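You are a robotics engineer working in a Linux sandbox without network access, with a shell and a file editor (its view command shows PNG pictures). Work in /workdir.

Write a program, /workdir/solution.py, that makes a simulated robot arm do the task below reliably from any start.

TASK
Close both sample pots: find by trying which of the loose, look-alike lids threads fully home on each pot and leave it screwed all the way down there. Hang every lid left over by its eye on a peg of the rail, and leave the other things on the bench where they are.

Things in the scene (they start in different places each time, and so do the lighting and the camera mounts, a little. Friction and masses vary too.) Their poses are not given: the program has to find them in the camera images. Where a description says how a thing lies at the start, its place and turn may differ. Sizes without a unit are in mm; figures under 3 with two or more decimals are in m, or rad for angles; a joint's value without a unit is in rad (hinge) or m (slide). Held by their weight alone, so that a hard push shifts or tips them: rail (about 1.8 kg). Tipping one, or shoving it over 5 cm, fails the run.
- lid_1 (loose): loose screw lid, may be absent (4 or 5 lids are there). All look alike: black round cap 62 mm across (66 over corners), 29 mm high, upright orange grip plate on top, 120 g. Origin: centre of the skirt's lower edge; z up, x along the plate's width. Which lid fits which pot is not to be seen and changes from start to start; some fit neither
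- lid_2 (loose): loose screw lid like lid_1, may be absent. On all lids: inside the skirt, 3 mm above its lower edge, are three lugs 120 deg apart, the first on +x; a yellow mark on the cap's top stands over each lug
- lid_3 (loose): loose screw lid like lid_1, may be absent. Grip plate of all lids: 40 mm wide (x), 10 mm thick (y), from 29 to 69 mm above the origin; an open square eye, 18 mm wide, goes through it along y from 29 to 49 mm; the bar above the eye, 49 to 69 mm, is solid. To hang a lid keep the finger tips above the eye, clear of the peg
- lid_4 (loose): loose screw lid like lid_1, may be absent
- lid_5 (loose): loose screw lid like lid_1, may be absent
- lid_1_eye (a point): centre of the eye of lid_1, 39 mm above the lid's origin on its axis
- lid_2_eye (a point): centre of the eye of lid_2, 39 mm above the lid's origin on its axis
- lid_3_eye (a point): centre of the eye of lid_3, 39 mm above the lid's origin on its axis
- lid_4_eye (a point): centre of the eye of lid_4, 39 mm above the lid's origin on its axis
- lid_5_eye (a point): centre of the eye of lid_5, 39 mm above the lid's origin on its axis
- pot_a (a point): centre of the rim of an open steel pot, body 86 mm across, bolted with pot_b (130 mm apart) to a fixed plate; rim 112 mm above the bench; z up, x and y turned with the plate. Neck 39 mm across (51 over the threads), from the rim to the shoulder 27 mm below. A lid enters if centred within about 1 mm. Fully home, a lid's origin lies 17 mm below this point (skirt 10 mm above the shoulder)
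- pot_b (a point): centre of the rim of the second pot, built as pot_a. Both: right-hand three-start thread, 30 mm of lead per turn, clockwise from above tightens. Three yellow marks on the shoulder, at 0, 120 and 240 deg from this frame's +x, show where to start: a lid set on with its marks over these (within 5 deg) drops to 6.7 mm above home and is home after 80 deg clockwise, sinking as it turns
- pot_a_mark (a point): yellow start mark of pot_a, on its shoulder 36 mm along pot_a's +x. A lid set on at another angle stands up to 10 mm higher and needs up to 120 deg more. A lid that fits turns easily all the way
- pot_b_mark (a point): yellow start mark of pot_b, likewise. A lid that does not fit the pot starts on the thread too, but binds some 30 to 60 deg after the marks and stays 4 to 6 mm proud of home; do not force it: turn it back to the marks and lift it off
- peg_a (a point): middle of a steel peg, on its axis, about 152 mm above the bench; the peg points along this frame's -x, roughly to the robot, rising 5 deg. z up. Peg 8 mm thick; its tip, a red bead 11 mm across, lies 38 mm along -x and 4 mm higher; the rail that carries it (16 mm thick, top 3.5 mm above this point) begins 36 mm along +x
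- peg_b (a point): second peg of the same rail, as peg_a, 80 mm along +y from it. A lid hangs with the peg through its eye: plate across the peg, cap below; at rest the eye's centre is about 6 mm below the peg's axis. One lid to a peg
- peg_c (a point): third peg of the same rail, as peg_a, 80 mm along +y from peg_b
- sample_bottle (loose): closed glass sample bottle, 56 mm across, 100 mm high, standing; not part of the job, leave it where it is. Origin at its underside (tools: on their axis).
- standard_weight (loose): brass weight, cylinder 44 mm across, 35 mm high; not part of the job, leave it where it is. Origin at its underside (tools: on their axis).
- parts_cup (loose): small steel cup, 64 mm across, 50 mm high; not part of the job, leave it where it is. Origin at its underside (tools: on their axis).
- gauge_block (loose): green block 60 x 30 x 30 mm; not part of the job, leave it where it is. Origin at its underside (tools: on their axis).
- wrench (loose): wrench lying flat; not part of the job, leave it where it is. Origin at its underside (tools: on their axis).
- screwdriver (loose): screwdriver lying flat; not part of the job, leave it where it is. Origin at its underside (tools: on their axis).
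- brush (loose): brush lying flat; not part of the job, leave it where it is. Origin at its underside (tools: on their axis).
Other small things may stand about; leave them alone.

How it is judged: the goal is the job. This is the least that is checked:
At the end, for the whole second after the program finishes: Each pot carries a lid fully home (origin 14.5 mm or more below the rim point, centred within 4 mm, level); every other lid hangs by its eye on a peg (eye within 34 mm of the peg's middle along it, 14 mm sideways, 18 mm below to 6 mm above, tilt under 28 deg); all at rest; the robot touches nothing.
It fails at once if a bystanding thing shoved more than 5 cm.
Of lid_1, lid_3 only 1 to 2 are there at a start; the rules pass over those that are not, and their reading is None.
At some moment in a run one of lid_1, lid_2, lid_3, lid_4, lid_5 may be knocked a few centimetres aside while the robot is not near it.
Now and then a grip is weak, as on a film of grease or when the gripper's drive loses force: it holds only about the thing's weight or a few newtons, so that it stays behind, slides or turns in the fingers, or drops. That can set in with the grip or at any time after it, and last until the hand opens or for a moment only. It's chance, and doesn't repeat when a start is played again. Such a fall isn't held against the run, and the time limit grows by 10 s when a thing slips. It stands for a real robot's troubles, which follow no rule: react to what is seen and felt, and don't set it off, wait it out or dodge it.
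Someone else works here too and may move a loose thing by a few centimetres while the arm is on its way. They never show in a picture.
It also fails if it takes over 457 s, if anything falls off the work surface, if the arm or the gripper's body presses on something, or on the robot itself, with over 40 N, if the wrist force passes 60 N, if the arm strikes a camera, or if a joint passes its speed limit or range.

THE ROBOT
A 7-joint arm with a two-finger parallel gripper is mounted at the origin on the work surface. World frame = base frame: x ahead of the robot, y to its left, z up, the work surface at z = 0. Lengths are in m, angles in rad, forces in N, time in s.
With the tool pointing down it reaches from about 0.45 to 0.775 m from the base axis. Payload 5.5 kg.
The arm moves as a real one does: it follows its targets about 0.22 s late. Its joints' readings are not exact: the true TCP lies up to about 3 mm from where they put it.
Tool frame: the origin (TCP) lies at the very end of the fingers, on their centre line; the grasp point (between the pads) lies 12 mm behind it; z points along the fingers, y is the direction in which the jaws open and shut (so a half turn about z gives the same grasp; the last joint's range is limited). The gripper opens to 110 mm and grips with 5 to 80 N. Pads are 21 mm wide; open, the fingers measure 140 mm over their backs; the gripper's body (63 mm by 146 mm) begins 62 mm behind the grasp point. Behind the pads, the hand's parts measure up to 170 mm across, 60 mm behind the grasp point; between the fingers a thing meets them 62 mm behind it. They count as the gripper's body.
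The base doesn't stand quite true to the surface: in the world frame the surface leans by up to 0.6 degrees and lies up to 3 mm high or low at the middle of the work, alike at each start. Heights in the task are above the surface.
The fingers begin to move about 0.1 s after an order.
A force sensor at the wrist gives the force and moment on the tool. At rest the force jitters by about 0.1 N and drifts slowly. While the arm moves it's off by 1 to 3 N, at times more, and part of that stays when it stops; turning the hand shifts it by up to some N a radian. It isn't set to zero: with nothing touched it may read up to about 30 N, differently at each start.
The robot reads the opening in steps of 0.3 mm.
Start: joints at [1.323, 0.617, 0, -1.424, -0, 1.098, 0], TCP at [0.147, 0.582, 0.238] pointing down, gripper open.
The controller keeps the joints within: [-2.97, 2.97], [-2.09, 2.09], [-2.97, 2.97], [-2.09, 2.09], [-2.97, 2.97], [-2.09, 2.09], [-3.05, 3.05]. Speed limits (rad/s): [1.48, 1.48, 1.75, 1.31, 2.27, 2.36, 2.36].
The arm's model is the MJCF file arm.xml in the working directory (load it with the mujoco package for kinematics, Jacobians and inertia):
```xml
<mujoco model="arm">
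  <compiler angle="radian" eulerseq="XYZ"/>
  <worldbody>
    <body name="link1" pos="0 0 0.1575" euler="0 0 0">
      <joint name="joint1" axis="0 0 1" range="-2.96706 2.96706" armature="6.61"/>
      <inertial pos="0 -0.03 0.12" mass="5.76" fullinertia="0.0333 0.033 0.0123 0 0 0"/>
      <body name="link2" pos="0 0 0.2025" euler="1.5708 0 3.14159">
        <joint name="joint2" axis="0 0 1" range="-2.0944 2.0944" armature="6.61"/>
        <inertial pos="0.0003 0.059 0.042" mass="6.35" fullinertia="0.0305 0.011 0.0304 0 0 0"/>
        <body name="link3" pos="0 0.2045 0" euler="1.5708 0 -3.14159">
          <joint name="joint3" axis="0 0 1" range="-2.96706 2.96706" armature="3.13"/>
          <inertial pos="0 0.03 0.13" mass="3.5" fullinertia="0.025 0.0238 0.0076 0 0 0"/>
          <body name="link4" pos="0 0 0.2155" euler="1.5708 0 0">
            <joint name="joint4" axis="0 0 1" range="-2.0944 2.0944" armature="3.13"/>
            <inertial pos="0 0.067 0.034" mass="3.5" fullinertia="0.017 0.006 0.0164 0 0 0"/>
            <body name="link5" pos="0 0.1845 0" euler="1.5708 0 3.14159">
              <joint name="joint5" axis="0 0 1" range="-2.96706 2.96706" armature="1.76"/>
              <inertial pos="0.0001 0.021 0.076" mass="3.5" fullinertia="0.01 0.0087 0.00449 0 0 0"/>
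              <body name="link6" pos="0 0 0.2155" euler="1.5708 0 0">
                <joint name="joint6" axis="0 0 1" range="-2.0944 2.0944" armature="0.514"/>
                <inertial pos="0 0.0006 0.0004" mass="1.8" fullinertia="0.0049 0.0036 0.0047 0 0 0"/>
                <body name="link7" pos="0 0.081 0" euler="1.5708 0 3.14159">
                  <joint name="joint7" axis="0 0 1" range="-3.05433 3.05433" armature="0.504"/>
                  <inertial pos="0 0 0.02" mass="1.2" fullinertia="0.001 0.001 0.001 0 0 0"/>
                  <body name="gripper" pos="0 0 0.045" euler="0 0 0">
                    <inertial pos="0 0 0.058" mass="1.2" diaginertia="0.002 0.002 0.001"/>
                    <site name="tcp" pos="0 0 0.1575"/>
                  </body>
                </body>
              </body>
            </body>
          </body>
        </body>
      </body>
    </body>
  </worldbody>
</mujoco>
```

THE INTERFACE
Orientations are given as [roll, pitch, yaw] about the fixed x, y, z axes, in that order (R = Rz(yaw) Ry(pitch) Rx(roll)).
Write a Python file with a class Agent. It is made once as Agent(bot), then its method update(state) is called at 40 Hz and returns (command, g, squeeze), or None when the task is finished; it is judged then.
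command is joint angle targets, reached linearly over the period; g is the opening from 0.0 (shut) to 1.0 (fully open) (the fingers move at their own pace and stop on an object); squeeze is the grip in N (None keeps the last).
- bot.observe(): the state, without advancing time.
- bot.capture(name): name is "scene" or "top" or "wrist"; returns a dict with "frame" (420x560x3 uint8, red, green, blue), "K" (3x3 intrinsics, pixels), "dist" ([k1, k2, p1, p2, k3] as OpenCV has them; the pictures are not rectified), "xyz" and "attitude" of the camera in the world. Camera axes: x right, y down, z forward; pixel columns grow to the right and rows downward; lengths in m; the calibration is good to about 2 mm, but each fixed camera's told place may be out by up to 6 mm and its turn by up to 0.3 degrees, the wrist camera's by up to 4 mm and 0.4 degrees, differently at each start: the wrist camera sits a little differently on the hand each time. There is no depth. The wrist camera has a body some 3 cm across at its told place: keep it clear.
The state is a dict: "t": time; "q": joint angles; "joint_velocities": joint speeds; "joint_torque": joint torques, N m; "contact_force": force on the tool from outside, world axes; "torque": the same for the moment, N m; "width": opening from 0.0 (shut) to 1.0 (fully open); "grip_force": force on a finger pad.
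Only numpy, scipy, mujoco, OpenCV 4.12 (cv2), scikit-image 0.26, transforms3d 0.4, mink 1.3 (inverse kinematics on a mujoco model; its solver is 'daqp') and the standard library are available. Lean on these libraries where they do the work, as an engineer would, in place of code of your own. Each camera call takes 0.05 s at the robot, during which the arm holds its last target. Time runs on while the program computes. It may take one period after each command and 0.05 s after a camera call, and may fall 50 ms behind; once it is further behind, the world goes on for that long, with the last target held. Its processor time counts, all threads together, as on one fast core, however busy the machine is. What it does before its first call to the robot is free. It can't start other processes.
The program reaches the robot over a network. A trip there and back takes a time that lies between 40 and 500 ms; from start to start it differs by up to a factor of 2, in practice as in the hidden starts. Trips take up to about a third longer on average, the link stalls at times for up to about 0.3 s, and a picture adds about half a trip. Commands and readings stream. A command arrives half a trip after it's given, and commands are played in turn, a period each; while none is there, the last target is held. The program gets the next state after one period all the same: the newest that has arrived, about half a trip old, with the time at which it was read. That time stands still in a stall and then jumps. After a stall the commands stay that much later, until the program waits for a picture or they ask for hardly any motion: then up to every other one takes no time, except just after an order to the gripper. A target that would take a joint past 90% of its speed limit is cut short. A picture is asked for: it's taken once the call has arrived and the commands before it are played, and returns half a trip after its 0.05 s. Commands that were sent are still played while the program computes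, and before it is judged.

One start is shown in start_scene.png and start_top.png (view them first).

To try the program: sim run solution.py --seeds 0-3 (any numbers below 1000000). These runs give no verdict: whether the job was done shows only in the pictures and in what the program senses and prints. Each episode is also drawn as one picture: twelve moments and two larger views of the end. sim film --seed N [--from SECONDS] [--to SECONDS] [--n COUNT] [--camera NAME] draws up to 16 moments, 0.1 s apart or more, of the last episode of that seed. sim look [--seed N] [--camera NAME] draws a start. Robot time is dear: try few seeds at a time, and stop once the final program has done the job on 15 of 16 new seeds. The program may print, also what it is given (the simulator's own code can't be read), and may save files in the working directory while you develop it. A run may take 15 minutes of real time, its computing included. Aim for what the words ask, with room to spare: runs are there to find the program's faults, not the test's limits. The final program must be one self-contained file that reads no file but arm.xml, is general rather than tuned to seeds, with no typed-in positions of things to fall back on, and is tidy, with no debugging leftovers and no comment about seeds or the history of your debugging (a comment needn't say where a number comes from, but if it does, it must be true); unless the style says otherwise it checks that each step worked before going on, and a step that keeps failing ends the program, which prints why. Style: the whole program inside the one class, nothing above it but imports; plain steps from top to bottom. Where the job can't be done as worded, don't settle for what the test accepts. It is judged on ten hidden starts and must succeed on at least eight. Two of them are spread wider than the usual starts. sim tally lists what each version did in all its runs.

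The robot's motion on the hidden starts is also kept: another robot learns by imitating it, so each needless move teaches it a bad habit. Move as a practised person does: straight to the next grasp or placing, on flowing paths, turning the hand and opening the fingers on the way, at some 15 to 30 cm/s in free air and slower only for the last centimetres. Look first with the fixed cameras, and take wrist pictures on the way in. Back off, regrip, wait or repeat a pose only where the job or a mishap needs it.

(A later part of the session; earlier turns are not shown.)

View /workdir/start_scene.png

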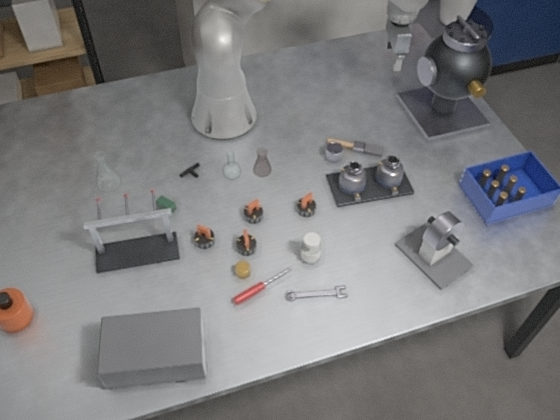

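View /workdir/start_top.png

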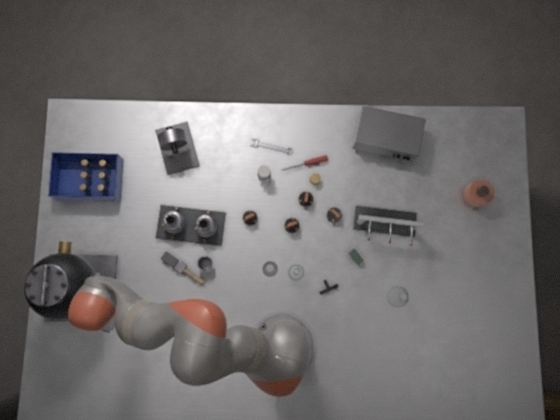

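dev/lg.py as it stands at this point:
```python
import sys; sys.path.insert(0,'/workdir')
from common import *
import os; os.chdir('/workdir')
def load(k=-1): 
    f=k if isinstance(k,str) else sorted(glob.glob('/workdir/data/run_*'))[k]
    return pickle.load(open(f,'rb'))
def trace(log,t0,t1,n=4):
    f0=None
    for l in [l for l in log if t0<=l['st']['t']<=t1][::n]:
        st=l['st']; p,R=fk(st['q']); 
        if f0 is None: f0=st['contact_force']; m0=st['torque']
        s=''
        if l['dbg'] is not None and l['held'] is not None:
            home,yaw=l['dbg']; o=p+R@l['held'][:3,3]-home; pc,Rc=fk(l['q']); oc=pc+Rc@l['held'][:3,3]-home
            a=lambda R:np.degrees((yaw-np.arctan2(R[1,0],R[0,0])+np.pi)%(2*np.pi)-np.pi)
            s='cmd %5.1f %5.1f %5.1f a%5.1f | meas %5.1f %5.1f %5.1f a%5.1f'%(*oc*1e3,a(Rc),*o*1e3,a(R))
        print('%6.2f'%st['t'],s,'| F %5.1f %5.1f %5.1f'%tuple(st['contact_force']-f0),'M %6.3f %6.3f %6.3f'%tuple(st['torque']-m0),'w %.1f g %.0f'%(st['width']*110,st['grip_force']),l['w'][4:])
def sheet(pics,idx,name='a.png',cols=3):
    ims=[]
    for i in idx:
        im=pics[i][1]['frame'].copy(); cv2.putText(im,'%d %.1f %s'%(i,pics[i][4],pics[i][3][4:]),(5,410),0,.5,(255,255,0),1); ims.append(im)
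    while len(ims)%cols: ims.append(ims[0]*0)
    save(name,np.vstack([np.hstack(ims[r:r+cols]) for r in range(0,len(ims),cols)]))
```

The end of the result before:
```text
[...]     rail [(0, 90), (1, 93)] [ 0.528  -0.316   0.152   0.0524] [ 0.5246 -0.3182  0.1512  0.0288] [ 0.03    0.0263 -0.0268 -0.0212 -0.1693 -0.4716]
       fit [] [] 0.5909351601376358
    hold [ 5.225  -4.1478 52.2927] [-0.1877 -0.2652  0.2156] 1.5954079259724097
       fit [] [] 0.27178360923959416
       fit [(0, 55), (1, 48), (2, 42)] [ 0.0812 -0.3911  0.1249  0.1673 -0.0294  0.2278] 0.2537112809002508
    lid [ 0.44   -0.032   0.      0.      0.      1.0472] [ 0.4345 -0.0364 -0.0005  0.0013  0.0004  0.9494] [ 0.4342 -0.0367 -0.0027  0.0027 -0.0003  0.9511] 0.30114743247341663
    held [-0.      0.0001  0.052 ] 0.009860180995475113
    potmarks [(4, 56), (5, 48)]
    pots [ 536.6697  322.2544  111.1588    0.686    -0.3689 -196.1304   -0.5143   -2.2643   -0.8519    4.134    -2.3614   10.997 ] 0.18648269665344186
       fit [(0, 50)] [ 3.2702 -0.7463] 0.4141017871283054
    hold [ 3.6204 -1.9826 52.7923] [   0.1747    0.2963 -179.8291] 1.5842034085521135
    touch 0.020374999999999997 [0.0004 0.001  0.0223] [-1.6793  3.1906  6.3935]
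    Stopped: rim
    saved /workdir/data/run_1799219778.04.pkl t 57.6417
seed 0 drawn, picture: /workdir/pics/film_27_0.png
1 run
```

```bash
cd /workdir/dev; python -c "
from lg import *
log,pics=load(); print([(p[4],p[3]) for p in pics]); sheet(pics,[3,4,5,6,7,8,9,10,11]); trace(log,19,26,8); trace(log,6,9,4)"
```

View /workdir/pics/a.png

```text
[(0.2667, 'job/survey'), (0.7417, 'job/survey'), (4.3, 'job/look_at_pots'), (5.9667, 'job/pick'), (9.3417, 'job/try_on'), (24.0083, 'job/try_on'), (25.675, 'job/pick'), (30.15, 'job/try_on'), (43.5667, 'job/hang'), (47.5333, 'job/hang'), (49.8, 'job/pick'), (54.5667, 'job/try_on')]
 19.01 cmd   0.0   0.0   0.6 a 82.5 | meas   0.0   0.0   1.6 a 71.2 | F   0.0   0.0   0.0 M  0.000  0.000  0.000 w 9.9 g 20 try_on/step
 19.20 cmd   0.0   0.0   0.3 a 86.5 | meas   0.0   0.0   1.3 a 75.1 | F  -0.2   0.5   0.7 M -0.004 -0.007  0.000 w 9.9 g 20 try_on/step
 19.42 cmd   0.0   0.0  -0.0 a 90.5 | meas   0.0  -0.0   0.9 a 79.4 | F   0.0  -0.1   0.6 M -0.085  0.044  0.015 w 9.9 g 20 try_on/step
 19.62 cmd   0.0   0.0  -0.4 a 94.5 | meas   0.0  -0.0   0.6 a 83.4 | F   0.3   0.5   0.9 M  0.015 -0.000  0.012 w 9.9 g 20 try_on/step
 19.81 cmd   0.0   0.0  -0.7 a 98.5 | meas   0.0   0.0   0.3 a 87.2 | F   0.1   0.0   0.7 M  0.028 -0.016  0.012 w 9.9 g 20 try_on/step
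 20.02 cmd   0.0   0.0  -1.0 a102.5 | meas   0.0   0.0  -0.1 a 91.4 | F  -0.1   0.5   0.4 M  0.037 -0.012  0.004 w 9.9 g 20 try_on/step
 20.22 cmd   0.0   0.0  -1.4 a106.5 | meas   0.0   0.0  -0.4 a 95.4 | F  -0.5  -0.0   0.9 M  0.019 -0.003  0.005 w 9.9 g 20 try_on/step
 20.42 cmd   0.0   0.0  -1.7 a110.5 | meas   0.0   0.0  -0.7 a 99.4 | F   0.2   0.3   0.8 M  0.022 -0.002  0.003 w 9.9 g 20 try_on/step
 20.61 cmd   0.0   0.0  -2.0 a114.5 | meas  -0.0   0.0  -1.1 a103.2 | F  -0.4   0.5   0.4 M  0.028  0.126  0.021 w 9.9 g 20 try_on/step
 20.82 cmd   0.0   0.0  -2.4 a118.5 | meas  -0.1   0.0  -1.4 a107.4 | F  -1.9  -0.3   0.8 M -0.077  0.287  0.062 w 9.9 g 20 try_on/step
 21.02 cmd   0.0   0.0  -2.7 a122.5 | meas  -0.1  -0.0  -1.8 a111.4 | F  -1.5  -0.3   0.7 M -0.117  0.225  0.152 w 9.9 g 20 try_on/step
 21.22 cmd   0.0   0.0  -3.0 a126.5 | meas  -0.1  -0.0  -2.1 a115.4 | F  -1.4  -0.7   1.2 M -0.122  0.319  0.243 w 9.9 g 20 try_on/step
 21.42 cmd   0.0   0.0  -3.0 a126.5 | meas  -0.2  -0.0  -2.5 a119.4 | F  -2.4  -0.2   1.0 M -0.164  0.432  0.305 w 10.1 g 20 try_on/wait
 21.60 cmd   0.0   0.0  -3.0 a126.5 | meas  -0.3  -0.0  -2.8 a123.1 | F  -3.1  -0.8   0.6 M -0.208  0.559  0.355 w 10.7 g 20 try_on/wait
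 21.81 cmd   0.0   0.0  -3.0 a126.5 | meas  -0.3  -0.1  -3.0 a125.9 | F  -3.4  -0.6   0.7 M -0.220  0.643  0.369 w 11.3 g 20 try_on/wait
 22.01 cmd   0.0   0.0  -3.0 a126.5 | meas  -0.3  -0.1  -3.1 a126.4 | F  -3.8  -0.7   0.9 M -0.231  0.656  0.367 w 11.6 g 20 try_on/wait
 22.15 cmd   0.0   0.0  -3.0 a126.5 | meas  -0.3  -0.1  -3.1 a126.5 | F  -3.8  -0.8   0.7 M -0.226  0.661  0.385 w 11.6 g 20 try_on/wait
 22.42  | F  -3.8  -0.8   0.8 M -0.221  0.657  0.379 w 11.6 g 20 try_on/wait
 22.61  | F  -3.9  -0.8   0.8 M -0.223  0.664  0.374 w 11.6 g 20 try_on/wait
 22.82  | F   0.2   0.4  -0.9 M -0.036 -0.050 -0.026 w 36.9 g 0 try_on/move/step
 23.00  | F   0.1   0.2  -0.8 M -0.034 -0.044 -0.028 w 40.0 g 0 try_on/move/step
 23.22  | F   0.0   0.3  -0.9 M -0.040 -0.035 -0.032 w 40.0 g 0 try_on/move/step
 23.40  | F  -0.0   0.1  -2.0 M -0.040 -0.042 -0.025 w 40.0 g 0 try_on/move/step
 24.06  | F   0.0   0.0  -1.3 M -0.044 -0.048 -0.025 w 40.0 g 0 pick/travel/move/step
 24.31  | F   0.2  -0.2  -1.0 M -0.050 -0.051 -0.023 w 40.0 g 0 pick/travel/move/step
 24.48  | F   0.3  -0.2  -1.1 M -0.054 -0.049 -0.027 w 40.0 g 0 pick/travel/move/step
 24.71  | F  -0.9   1.6  -0.9 M  0.069 -0.024 -0.044 w 40.0 g 0 pick/travel/move/step
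 24.90  | F  -0.2   1.7  -0.6 M  0.040 -0.042 -0.025 w 40.0 g 0 pick/travel/move/step
 25.11  | F   0.4   0.2  -0.9 M -0.001 -0.052 -0.017 w 40.0 g 0 pick/move/step
 25.89  | F   0.1   0.5  -0.8 M  0.035 -0.014  0.007 w 40.0 g 0 pick/move/step
  6.02  | F   0.0   0.0   0.0 M  0.000  0.000  0.000 w 40.0 g 0 pick/move/step
  6.12  | F   0.1   0.2  -0.3 M  0.022 -0.012 -0.002 w 40.0 g 0 pick/move/step
  6.19  | F   0.3  -0.1  -0.2 M  0.015 -0.011  0.005 w 40.0 g 0 pick/move/step
  6.32  | F   0.3   0.0  -0.2 M  0.016 -0.020  0.000 w 40.0 g 0 pick/move/step
  6.41  | F   0.3  -0.0   0.2 M  0.013 -0.008 -0.005 w 40.0 g 0 pick/move/step
  6.52  | F  -0.3  -0.6   0.8 M -0.008 -0.002  0.003 w 40.0 g 0 pick/move/step
  6.60  | F  -0.2  -0.8   1.2 M -0.019  0.002 -0.004 w 40.0 g 0 pick/move/step
  6.72  | F   0.5  -0.5   1.1 M  0.009 -0.005  0.003 w 40.0 g 0 pick/move/step
  6.80  | F  -0.1  -0.1  -0.2 M  0.028 -0.006 -0.007 w 40.0 g 0 pick/move/step
  6.92  | F  -0.4   0.3   0.3 M  0.017 -0.018 -0.002 w 40.0 g 0 pick/move/step
  7.01  | F   0.2  -0.2  -0.1 M  0.015 -0.010  0.003 w 40.0 g 0 pick/move/step
  7.12  | F   0.1   0.5   0.5 M  0.023 -0.022 -0.004 w 40.0 g 0 pick/move/step
  7.21  | F   0.1   0.2  -0.1 M  0.018 -0.018  0.000 w 40.0 g 0 pick/wait
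  7.30  | F   0.2  -0.5  -0.6 M -0.004 -0.016 -0.011 w 40.0 g 0 pick/close
  7.41  | F   0.1   0.1  -0.6 M  0.013 -0.015 -0.000 w 40.0 g 0 pick/close
  7.52  | F   0.6   0.1  -0.3 M  0.016 -0.021  0.003 w 40.0 g 0 pick/close
  7.58  | F   0.7   0.1  -0.3 M  0.015 -0.025  0.002 w 40.0 g 0 pick/close
  7.72  | F   0.6   0.3  -0.2 M  0.021 -0.025  0.003 w 28.5 g 0 pick/close
  7.82  | F   0.2   0.4   1.3 M  0.027  0.023 -0.000 w 9.9 g 20 try_on/travel/move/step
  7.90  | F  -0.2   0.5   2.8 M  0.022  0.059 -0.002 w 9.9 g 20 try_on/travel/move/step
  8.02  | F   0.2   0.4   1.6 M  0.056  0.018  0.001 w 9.9 g 20 try_on/travel/move/step
  8.10  | F   0.2   0.7   1.8 M  0.056  0.034  0.003 w 9.9 g 20 try_on/travel/move/step
  8.21  | F   0.6   0.2  -0.3 M -0.010 -0.074 -0.001 w 9.9 g 20 try_on/travel/move/step
  8.31  | F   0.1  -0.1  -2.0 M  0.007 -0.017 -0.005 w 9.9 g 20 try_on/travel/move/step
  8.42  | F  -0.3  -0.3  -2.7 M -0.007 -0.001 -0.002 w 9.9 g 20 try_on/travel/move/step
  8.52  | F  -0.4   0.2  -2.2 M -0.013  0.001 -0.017 w 9.9 g 20 try_on/travel/move/step
  8.62  | F   0.4  -1.3  -2.0 M  0.000 -0.018 -0.003 w 9.9 g 20 try_on/travel/move/step
  8.72  | F   0.8  -0.2   0.2 M -0.007  0.013  0.004 w 9.9 g 20 try_on/travel/move/step
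  8.82  | F  -0.7  -0.5  -0.8 M -0.040  0.054  0.001 w 9.9 g 20 try_on/travel/move/step
  8.92 cmd -57.0 -56.7  47.1 a -0.1 | meas -90.3 -90.4  21.2 a -0.1 | F  -1.7  -1.6   1.6 M -0.099  0.088 -0.004 w 9.9 g 20 try_on/move/step
```

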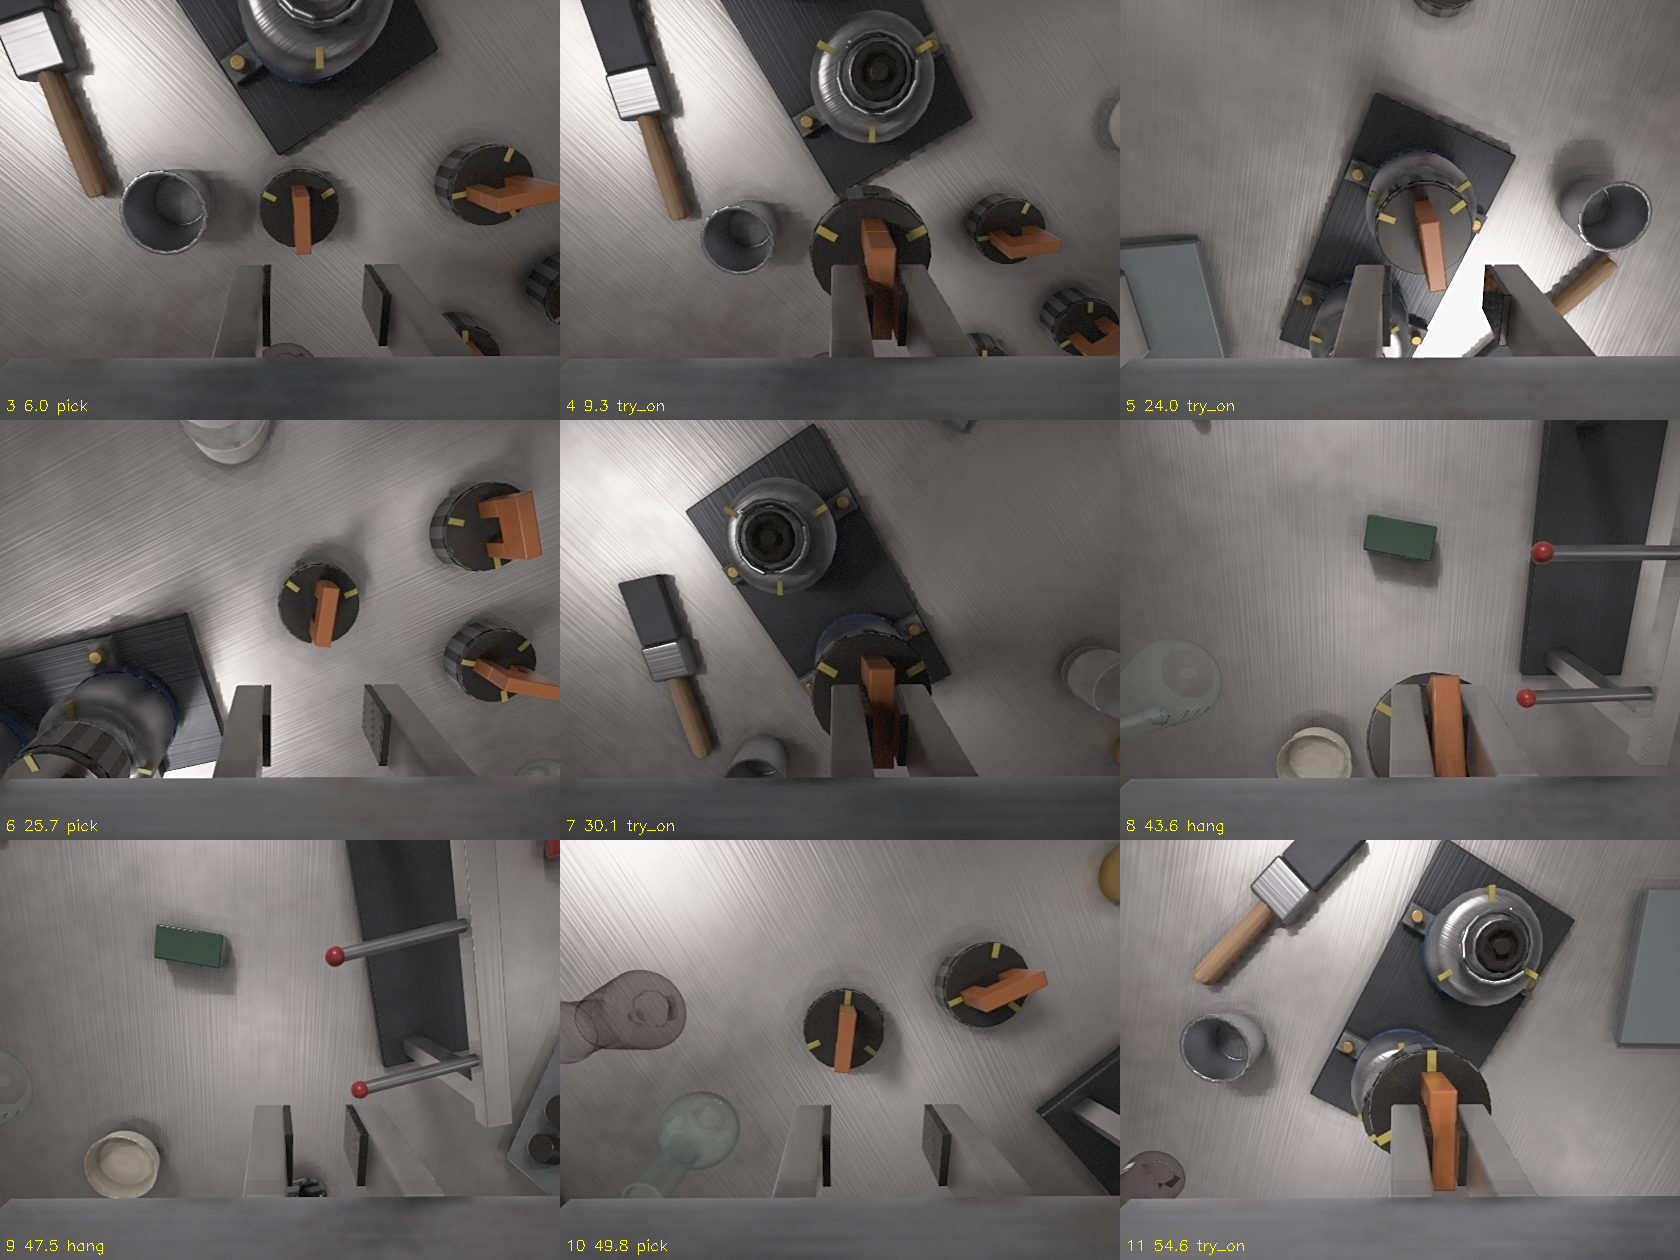

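```bash
cd /workdir/dev; python -c "
from lg import *
log,pics=load()
for l in [l for l in log if 25.5<l['st']['t']<28.6][::3]:
    p,R=fk(l['st']['q']); print('%.2f'%l['st']['t'],l['pose'],p,'%.3f'%np.arctan2(R[1,0],R[0,0]),'%.1f'%(l['st']['width']*110),l['st']['contact_force'],l['w'])
trace(log,31.5,38.5,6)
z=lambda i:cv2.resize(np.clip(pics[i][1]['frame'][180:370,230:400]*2.,0,255).astype('u1'),None,fx=3,fy=3,interpolation=cv2.INTER_CUBIC)
save('a.png',np.hstack([z(4),z(7),z(11)]))
"
```

View /workdir/pics/a.png

```text
25.70 [0.5299 0.0851 0.1449 2.7921 0.    ] [0.5299 0.0874 0.1461] 2.778 40.0 [ 2.4268  3.2297 -7.3555] job/pick/move/step
25.79 [0.5303 0.0848 0.1435 2.7865 0.    ] [0.5299 0.086  0.1455] 2.786 40.0 [ 2.6931  3.9036 -7.4425] job/pick/move/step
25.87 [0.5314 0.0836 0.1388 2.7677 0.    ] [0.5299 0.0856 0.1452] 2.790 40.0 [ 2.7382  4.0333 -7.504 ] job/pick/move/step
25.93 [0.5333 0.0816 0.1305 2.7341 0.    ] [0.5299 0.0854 0.1451] 2.791 40.0 [ 2.7604  3.9819 -7.3552] job/pick/move/step
26.02 [0.5358 0.0791 0.1201 2.6927 0.    ] [0.5299 0.0852 0.145 ] 2.792 40.0 [ 2.7922  4.0239 -7.0888] job/pick/move/step
26.09 [0.5381 0.0767 0.1097 2.6525 0.    ] [0.5299 0.0852 0.145 ] 2.792 40.0 [ 2.8326  3.9588 -7.133 ] job/pick/move/step
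26.17 [0.5399 0.0749 0.1003 2.6226 0.    ] [0.53   0.0851 0.1447] 2.791 40.0 [ 2.7288  4.0406 -7.0767] job/pick/move/step
26.24 [0.5408 0.074  0.0922 2.6079 0.    ] [0.5304 0.0847 0.1431] 2.785 40.0 [ 2.1531  4.1482 -6.3147] job/pick/move/step
26.32 [0.541  0.0738 0.0851 2.6044 0.    ] [0.5314 0.0838 0.1393] 2.769 40.0 [ 2.3723  3.9714 -6.4126] job/pick/move/step
26.38 [0.541  0.0738 0.0783 2.6043 0.    ] [0.5325 0.0826 0.1345] 2.750 40.0 [ 2.8573  3.1279 -6.3365] job/pick/move/step
26.46 [0.541  0.0738 0.0716 2.6043 0.    ] [0.5347 0.0805 0.1256] 2.714 40.0 [ 2.8825  3.8338 -7.1881] job/pick/move/step
26.54 [0.541  0.0738 0.0649 2.6043 0.    ] [0.5369 0.0782 0.1155] 2.676 40.0 [ 3.2025  4.0114 -8.2503] job/pick/move/step
26.59 [0.541  0.0738 0.059  2.6043 0.    ] [0.5381 0.0769 0.1096] 2.657 40.0 [ 2.4338  3.7118 -7.209 ] job/pick/move/step
26.69 [0.541  0.0738 0.055  2.6043 0.    ] [0.5397 0.0752 0.0985] 2.628 40.0 [ 2.8143  4.3178 -7.952 ] job/pick/move/step
26.76 [0.541  0.0738 0.0534 2.6043 0.    ] [0.5403 0.0745 0.0917] 2.617 40.0 [ 2.7573  3.1729 -8.1366] job/pick/move/step
26.84 [0.541  0.0738 0.0532 2.6043 0.    ] [0.5408 0.0741 0.0837] 2.610 40.0 [ 1.5854  3.6798 -7.6076] job/pick/move/step
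26.91 [0.541  0.0738 0.0532 2.6043 0.    ] [0.5409 0.074  0.0775] 2.607 40.0 [ 2.7859  4.606  -7.9816] job/pick/wait
26.92 [0.541  0.0738 0.0532 2.6043 0.    ] [0.5409 0.0739 0.0768] 2.607 40.0 [ 2.7886  4.2315 -7.9563] job/pick/wait
26.92 [0.541  0.0738 0.0532 2.6043 0.    ] [0.5409 0.0739 0.0768] 2.607 40.0 [ 2.7886  4.2315 -7.9563] job/pick/close
27.14 [0.541  0.0738 0.0532 2.6043 0.    ] [0.5409 0.0738 0.0594] 2.605 40.0 [ 2.9862  3.732  -8.2837] job/pick/close
27.23 [0.541  0.0738 0.0532 2.6043 0.    ] [0.5409 0.0738 0.0562] 2.604 40.0 [ 2.7602  4.1012 -8.101 ] job/pick/close
27.28 [0.541  0.0738 0.0532 2.6043 0.    ] [0.5409 0.0738 0.0549] 2.604 40.0 [ 3.3374  4.0251 -8.3355] job/pick/close
27.34 [0.541  0.0738 0.0532 2.6043 0.    ] [0.5409 0.0738 0.0542] 2.604 40.0 [ 3.0331  4.1667 -8.0734] job/pick/close
27.43 [0.541  0.0738 0.0532 2.6043 0.    ] [0.541  0.0738 0.0536] 2.604 40.0 [ 3.1074  3.9285 -7.5247] job/pick/close
27.50 [0.541  0.0738 0.0532 2.6043 0.    ] [0.541  0.0738 0.0534] 2.604 36.9 [ 3.019   4.1279 -7.4398] job/pick/close
27.57 [0.541  0.0738 0.0532 2.6043 0.    ] [0.541  0.0738 0.0533] 2.604 14.4 [ 2.9201  4.097  -7.4187] job/pick/close
27.66 [0.541  0.0738 0.0537 2.6043 0.    ] [0.541  0.0738 0.0532] 2.604 9.9 [ 2.9167  4.1851 -8.4306] job/try_on/travel/move/step
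27.74 [0.541  0.0738 0.058  2.6043 0.    ] [0.541  0.0738 0.0532] 2.604 9.9 [ 2.6966  4.1212 -7.6728] job/try_on/travel/move/step
27.82 [0.541  0.0738 0.0689 2.6043 0.    ] [0.541  0.0738 0.0532] 2.604 9.9 [ 2.7056  4.1642 -7.4985] job/try_on/travel/move/step
27.86 [0.541  0.0738 0.0858 2.6043 0.    ] [0.541  0.0738 0.0532] 2.604 9.9 [ 2.6454  4.1332 -7.4342] job/try_on/travel/move/step
27.94 [0.541  0.0738 0.1052 2.6043 0.    ] [0.541  0.0738 0.0532] 2.604 9.9 [ 2.607   4.1187 -7.3584] job/try_on/travel/move/step
28.02 [0.541  0.0738 0.1247 2.6043 0.    ] [0.541  0.0738 0.0532] 2.604 9.9 [ 2.6504  4.1484 -7.4874] job/try_on/travel/move/step
28.11 [0.541  0.0738 0.1442 2.6043 0.    ] [0.5409 0.0738 0.0534] 2.604 9.9 [ 2.8262  4.0202 -9.0981] job/try_on/travel/move/step
28.19 [0.541  0.0746 0.1632 2.6094 0.    ] [0.5408 0.0737 0.0553] 2.604 9.9 [  2.7609   3.7286 -10.4147] job/try_on/travel/move/step
28.27 [0.5411 0.0791 0.18   2.6378 0.    ] [0.5408 0.0737 0.0607] 2.604 9.9 [  1.9186   3.9061 -11.051 ] job/try_on/travel/move/step
28.34 [0.5413 0.0896 0.1931 2.7043 0.    ] [0.5409 0.0737 0.0708] 2.604 9.9 [  2.6576   4.5303 -10.6872] job/try_on/travel/move/step
28.40 [0.5417 0.105  0.2033 2.8018 0.    ] [0.541  0.0738 0.0817] 2.604 9.9 [ 2.3791  3.7849 -9.1301] job/try_on/travel/move/step
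28.42 [0.542  0.1222 0.2124 2.9104 0.    ] [0.5411 0.0738 0.0852] 2.604 9.9 [ 1.7076  3.6323 -9.1482] job/try_on/travel/move/step
28.42 [0.5424 0.1394 0.2215 3.0195 0.    ] [0.5411 0.0738 0.0852] 2.604 9.9 [ 1.7076  3.6323 -9.1482] job/try_on/travel/move/step
28.42 [0.5428 0.1567 0.2304 3.1289 0.    ] [0.5411 0.0738 0.0852] 2.604 9.9 [ 1.7076  3.6323 -9.1482] job/try_on/travel/move/step
 31.52 cmd  -0.0  -0.0  23.0 a  0.0 | meas  -0.2  -5.2  40.5 a -0.1 | F   0.0   0.0   0.0 M  0.000  0.000  0.000 w 9.9 g 20 try_on/move/step
 31.68 cmd  -0.0  -0.0  23.0 a  0.0 | meas  -0.1  -1.1  33.7 a -0.0 | F   0.9  -0.9  -1.1 M -0.064 -0.012 -0.005 w 9.9 g 20 try_on/wait
 31.81 cmd  -0.0  -0.0  23.0 a  0.0 | meas  -0.0  -0.3  28.0 a -0.0 | F   0.4  -2.1   7.5 M -0.333 -0.014  0.011 w 9.9 g 20 try_on/wait
 31.82 cmd  -0.0  -0.0  23.0 a  0.0 | meas  -0.0  -0.3  27.8 a -0.0 | F   0.7  -2.3  12.5 M -0.403  0.025  0.006 w 9.9 g 20 try_on/wait
 32.13 cmd  -0.0  -0.0  23.0 a  0.0 | meas   1.2   0.9  25.2 a -0.0 | F   2.2   0.4  36.8 M  0.051 -0.402  0.032 w 9.9 g 20 try_on/wait
 32.27 cmd  -0.0  -0.0  22.5 a  0.0 | meas   1.3   0.9  25.0 a -0.0 | F   2.1   0.5  38.8 M  0.067 -0.357  0.031 w 9.9 g 20 try_on/step
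 32.43 cmd  -0.0  -0.0  21.7 a  0.0 | meas   1.3   1.0  25.0 a -0.0 | F   2.3   0.6  38.6 M  0.100 -0.391  0.029 w 9.9 g 20 try_on/step
 32.58 cmd  -0.0  -0.0  21.0 a  0.0 | meas   1.3   1.0  25.0 a -0.0 | F   2.2   0.6  39.5 M  0.091 -0.376  0.040 w 9.9 g 20 try_on/step
 32.73 cmd  -0.0  -0.0  20.2 a  0.0 | meas   1.3   1.0  24.6 a -0.0 | F   2.9   1.2  39.0 M  0.266 -0.553  0.043 w 9.9 g 20 try_on/step
 32.88 cmd  -0.0  -0.0  19.5 a  0.0 | meas   1.4   1.0  24.0 a -0.0 | F   2.8   1.3  38.1 M  0.293 -0.593  0.036 w 9.9 g 20 try_on/step
 33.03 cmd  -0.0  -0.0  18.7 a  0.0 | meas   1.4   1.0  23.3 a -0.0 | F   2.9   1.5  37.9 M  0.313 -0.622  0.036 w 9.9 g 20 try_on/step
 33.18 cmd  -0.0  -0.0  18.0 a  0.0 | meas   1.4   1.0  22.5 a -0.0 | F   3.5   1.6  38.1 M  0.314 -0.654  0.036 w 9.9 g 20 try_on/step
 33.30 cmd  -0.0  -0.0  17.2 a  0.0 | meas   1.4   1.0  21.9 a -0.0 | F   3.6   1.7  37.6 M  0.320 -0.663  0.041 w 9.9 g 20 try_on/step
 33.48 cmd  -0.0  -0.0  16.5 a  0.0 | meas   1.4   1.0  21.1 a -0.0 | F   3.6   1.8  37.4 M  0.336 -0.684  0.041 w 9.9 g 20 try_on/step
 33.63 cmd  -0.0  -0.0  15.7 a  0.0 | meas   1.4   1.0  20.3 a -0.0 | F   3.7   1.7  37.1 M  0.343 -0.693  0.048 w 9.9 g 20 try_on/step
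 33.78 cmd  -0.0  -0.0  15.0 a  0.0 | meas   1.4   1.0  19.5 a -0.0 | F   3.6   1.7  37.1 M  0.357 -0.698  0.045 w 9.9 g 20 try_on/step
 33.92 cmd  -0.0  -0.0  14.2 a  0.0 | meas   1.4   1.0  18.8 a -0.0 | F   3.6   1.5  37.5 M  0.354 -0.706  0.033 w 9.9 g 20 try_on/step
 34.08 cmd  -0.0  -0.0  13.5 a  0.0 | meas   1.4   1.0  18.0 a -0.0 | F   3.7   1.6  37.2 M  0.361 -0.720  0.043 w 9.9 g 20 try_on/step
 34.24 cmd  -0.0  -0.0  12.7 a  0.0 | meas   1.4   1.1  17.2 a -0.0 | F   3.7   1.7  37.4 M  0.375 -0.728  0.039 w 9.9 g 20 try_on/step
 34.36 cmd  -0.0  -0.0  12.0 a  0.0 | meas   1.4   1.1  16.7 a -0.0 | F   4.2   1.7  37.2 M  0.397 -0.755  0.041 w 9.9 g 20 try_on/step
 34.51 cmd  -0.0  -0.0  11.2 a  0.0 | meas   1.4   1.1  15.9 a -0.0 | F   3.9   1.8  37.5 M  0.412 -0.765  0.039 w 9.9 g 20 try_on/step
 34.67 cmd  -0.0  -0.0  10.5 a  0.0 | meas   1.4   1.1  15.1 a -0.0 | F   3.9   2.2  37.6 M  0.432 -0.770  0.043 w 9.9 g 20 try_on/step
 34.83 cmd  -0.0  -0.0   9.7 a  0.0 | meas   1.4   1.1  14.3 a -0.0 | F   4.1   2.1  37.1 M  0.449 -0.796  0.043 w 9.9 g 20 try_on/step
 34.97 cmd  -0.0  -0.0   9.0 a  0.0 | meas   1.4   1.1  13.6 a -0.0 | F   4.2   1.9  37.0 M  0.457 -0.803  0.048 w 9.9 g 20 try_on/step
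 35.13 cmd  -0.0  -0.0   8.2 a  0.0 | meas   1.4   1.1  12.8 a -0.0 | F   4.4   2.1  36.7 M  0.464 -0.809  0.046 w 9.9 g 20 try_on/step
 35.27 cmd  -0.0  -0.0   7.5 a  0.0 | meas   1.4   1.1  12.0 a -0.0 | F   3.9   2.0  36.1 M  0.466 -0.801  0.039 w 9.9 g 20 try_on/step
 35.41 cmd  -0.0  -0.0   7.5 a  0.0 | meas   1.4   1.1  11.4 a -0.0 | F   4.1   1.9  35.8 M  0.463 -0.818  0.036 w 9.9 g 20 try_on/wait
 35.58 cmd  -0.0  -0.0   7.5 a  0.0 | meas   1.4   1.1  10.5 a -0.0 | F   4.2   1.8  36.1 M  0.481 -0.835  0.042 w 9.9 g 20 try_on/wait
 35.73 cmd  -0.0  -0.0   7.5 a  0.0 | meas   1.5   1.1   9.8 a -0.0 | F   4.1   2.2  36.3 M  0.494 -0.864  0.041 w 9.9 g 20 try_on/wait
 35.88 cmd  -0.0  -0.0   7.5 a  0.0 | meas   1.5   1.1   9.5 a -0.0 | F   3.9   1.9  37.3 M  0.479 -0.835  0.044 w 9.9 g 20 try_on/wait
 36.03 cmd   0.0   0.0   7.3 a  3.0 | meas   1.5   1.1   9.5 a -0.0 | F   3.9   2.0  37.9 M  0.453 -0.809  0.034 w 9.9 g 20 try_on/step
 36.18 cmd   0.0   0.0   7.0 a  6.0 | meas   1.5   1.1   9.5 a -0.0 | F   3.9   1.9  38.0 M  0.458 -0.815  0.039 w 9.9 g 20 try_on/step
 36.33 cmd   0.0   0.0   6.8 a  9.0 | meas   1.5   1.1   9.4 a  0.4 | F   4.3   2.2  35.2 M  0.576 -0.857  0.102 w 9.9 g 20 try_on/step
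 36.47 cmd   0.0   0.0   6.5 a 12.0 | meas   1.5   1.1   9.2 a  2.2 | F   4.4   3.1  35.7 M  0.742 -0.908  0.199 w 9.9 g 20 try_on/step
 36.63 cmd   0.0   0.0   6.4 a 13.0 | meas   1.4   1.0   8.9 a  5.2 | F   4.2   1.0  32.6 M  0.181 -0.791  0.129 w 9.9 g 20 try_on/wait
 36.78 cmd   0.0   0.0   6.4 a 13.0 | meas   1.3   0.7   8.5 a  8.1 | F   4.2  -0.1  31.4 M -0.027 -0.709  0.133 w 9.9 g 20 try_on/wait
 36.93 cmd   0.0   0.0   6.4 a 13.0 | meas   1.2   0.7   8.2 a 11.0 | F   4.2  -0.7  31.0 M -0.195 -0.669  0.156 w 9.9 g 20 try_on/wait
 37.08 cmd   0.0   0.0   6.4 a 13.0 | meas   1.2   0.6   8.0 a 12.4 | F   4.1  -1.7  30.8 M -0.272 -0.648  0.160 w 9.9 g 20 try_on/wait
 37.22 cmd   0.0   0.0   6.4 a 13.0 | meas   1.2   0.6   8.0 a 12.9 | F   4.4  -1.8  29.1 M -0.255 -0.673  0.159 w 9.9 g 20 try_on/wait
 37.38 cmd   0.0   0.0   6.4 a 13.0 | meas   1.2   0.6   8.0 a 13.0 | F   4.4  -2.0  30.7 M -0.294 -0.676  0.166 w 9.9 g 20 try_on/wait
 37.53 cmd   0.0   0.0   6.4 a 13.0 | meas   1.2   0.6   8.0 a 13.0 | F   4.4  -2.0  30.6 M -0.302 -0.672  0.158 w 9.9 g 20 try_on/wait
 37.67 cmd   0.0   0.0   6.9 a  7.0 | meas   1.2   0.6   8.0 a 13.0 | F   4.3  -2.0  30.7 M -0.307 -0.664  0.156 w 9.9 g 20 try_on/step
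 37.83 cmd   0.0   0.0   7.4 a  1.0 | meas   1.2   0.6   8.0 a 13.0 | F   4.3  -2.0  30.7 M -0.289 -0.668  0.158 w 9.9 g 20 try_on/step
 37.98 cmd   0.0   0.0   7.6 a -1.0 | meas   1.2   0.6   8.0 a 12.1 | F   4.4  -1.7  29.1 M -0.258 -0.652  0.062 w 9.9 g 20 try_on/wait
 38.12 cmd   0.0   0.0   7.6 a -1.0 | meas   1.1   0.7   8.2 a  8.6 | F   3.6  -0.3  25.9 M  0.179 -0.610 -0.136 w 9.9 g 20 try_on/wait
 38.27 cmd   0.0   0.0   7.6 a -1.0 | meas   0.9   0.7   8.4 a  3.7 | F   1.9   1.7  21.6 M  0.402 -0.155 -0.145 w 9.9 g 20 try_on/wait
 38.42 cmd  -0.0  -0.0   8.0 a -1.0 | meas   0.7   0.7   8.6 a  0.2 | F   0.7   1.0  21.8 M  0.425  0.113 -0.185 w 9.9 g 20 try_on/move/step
```

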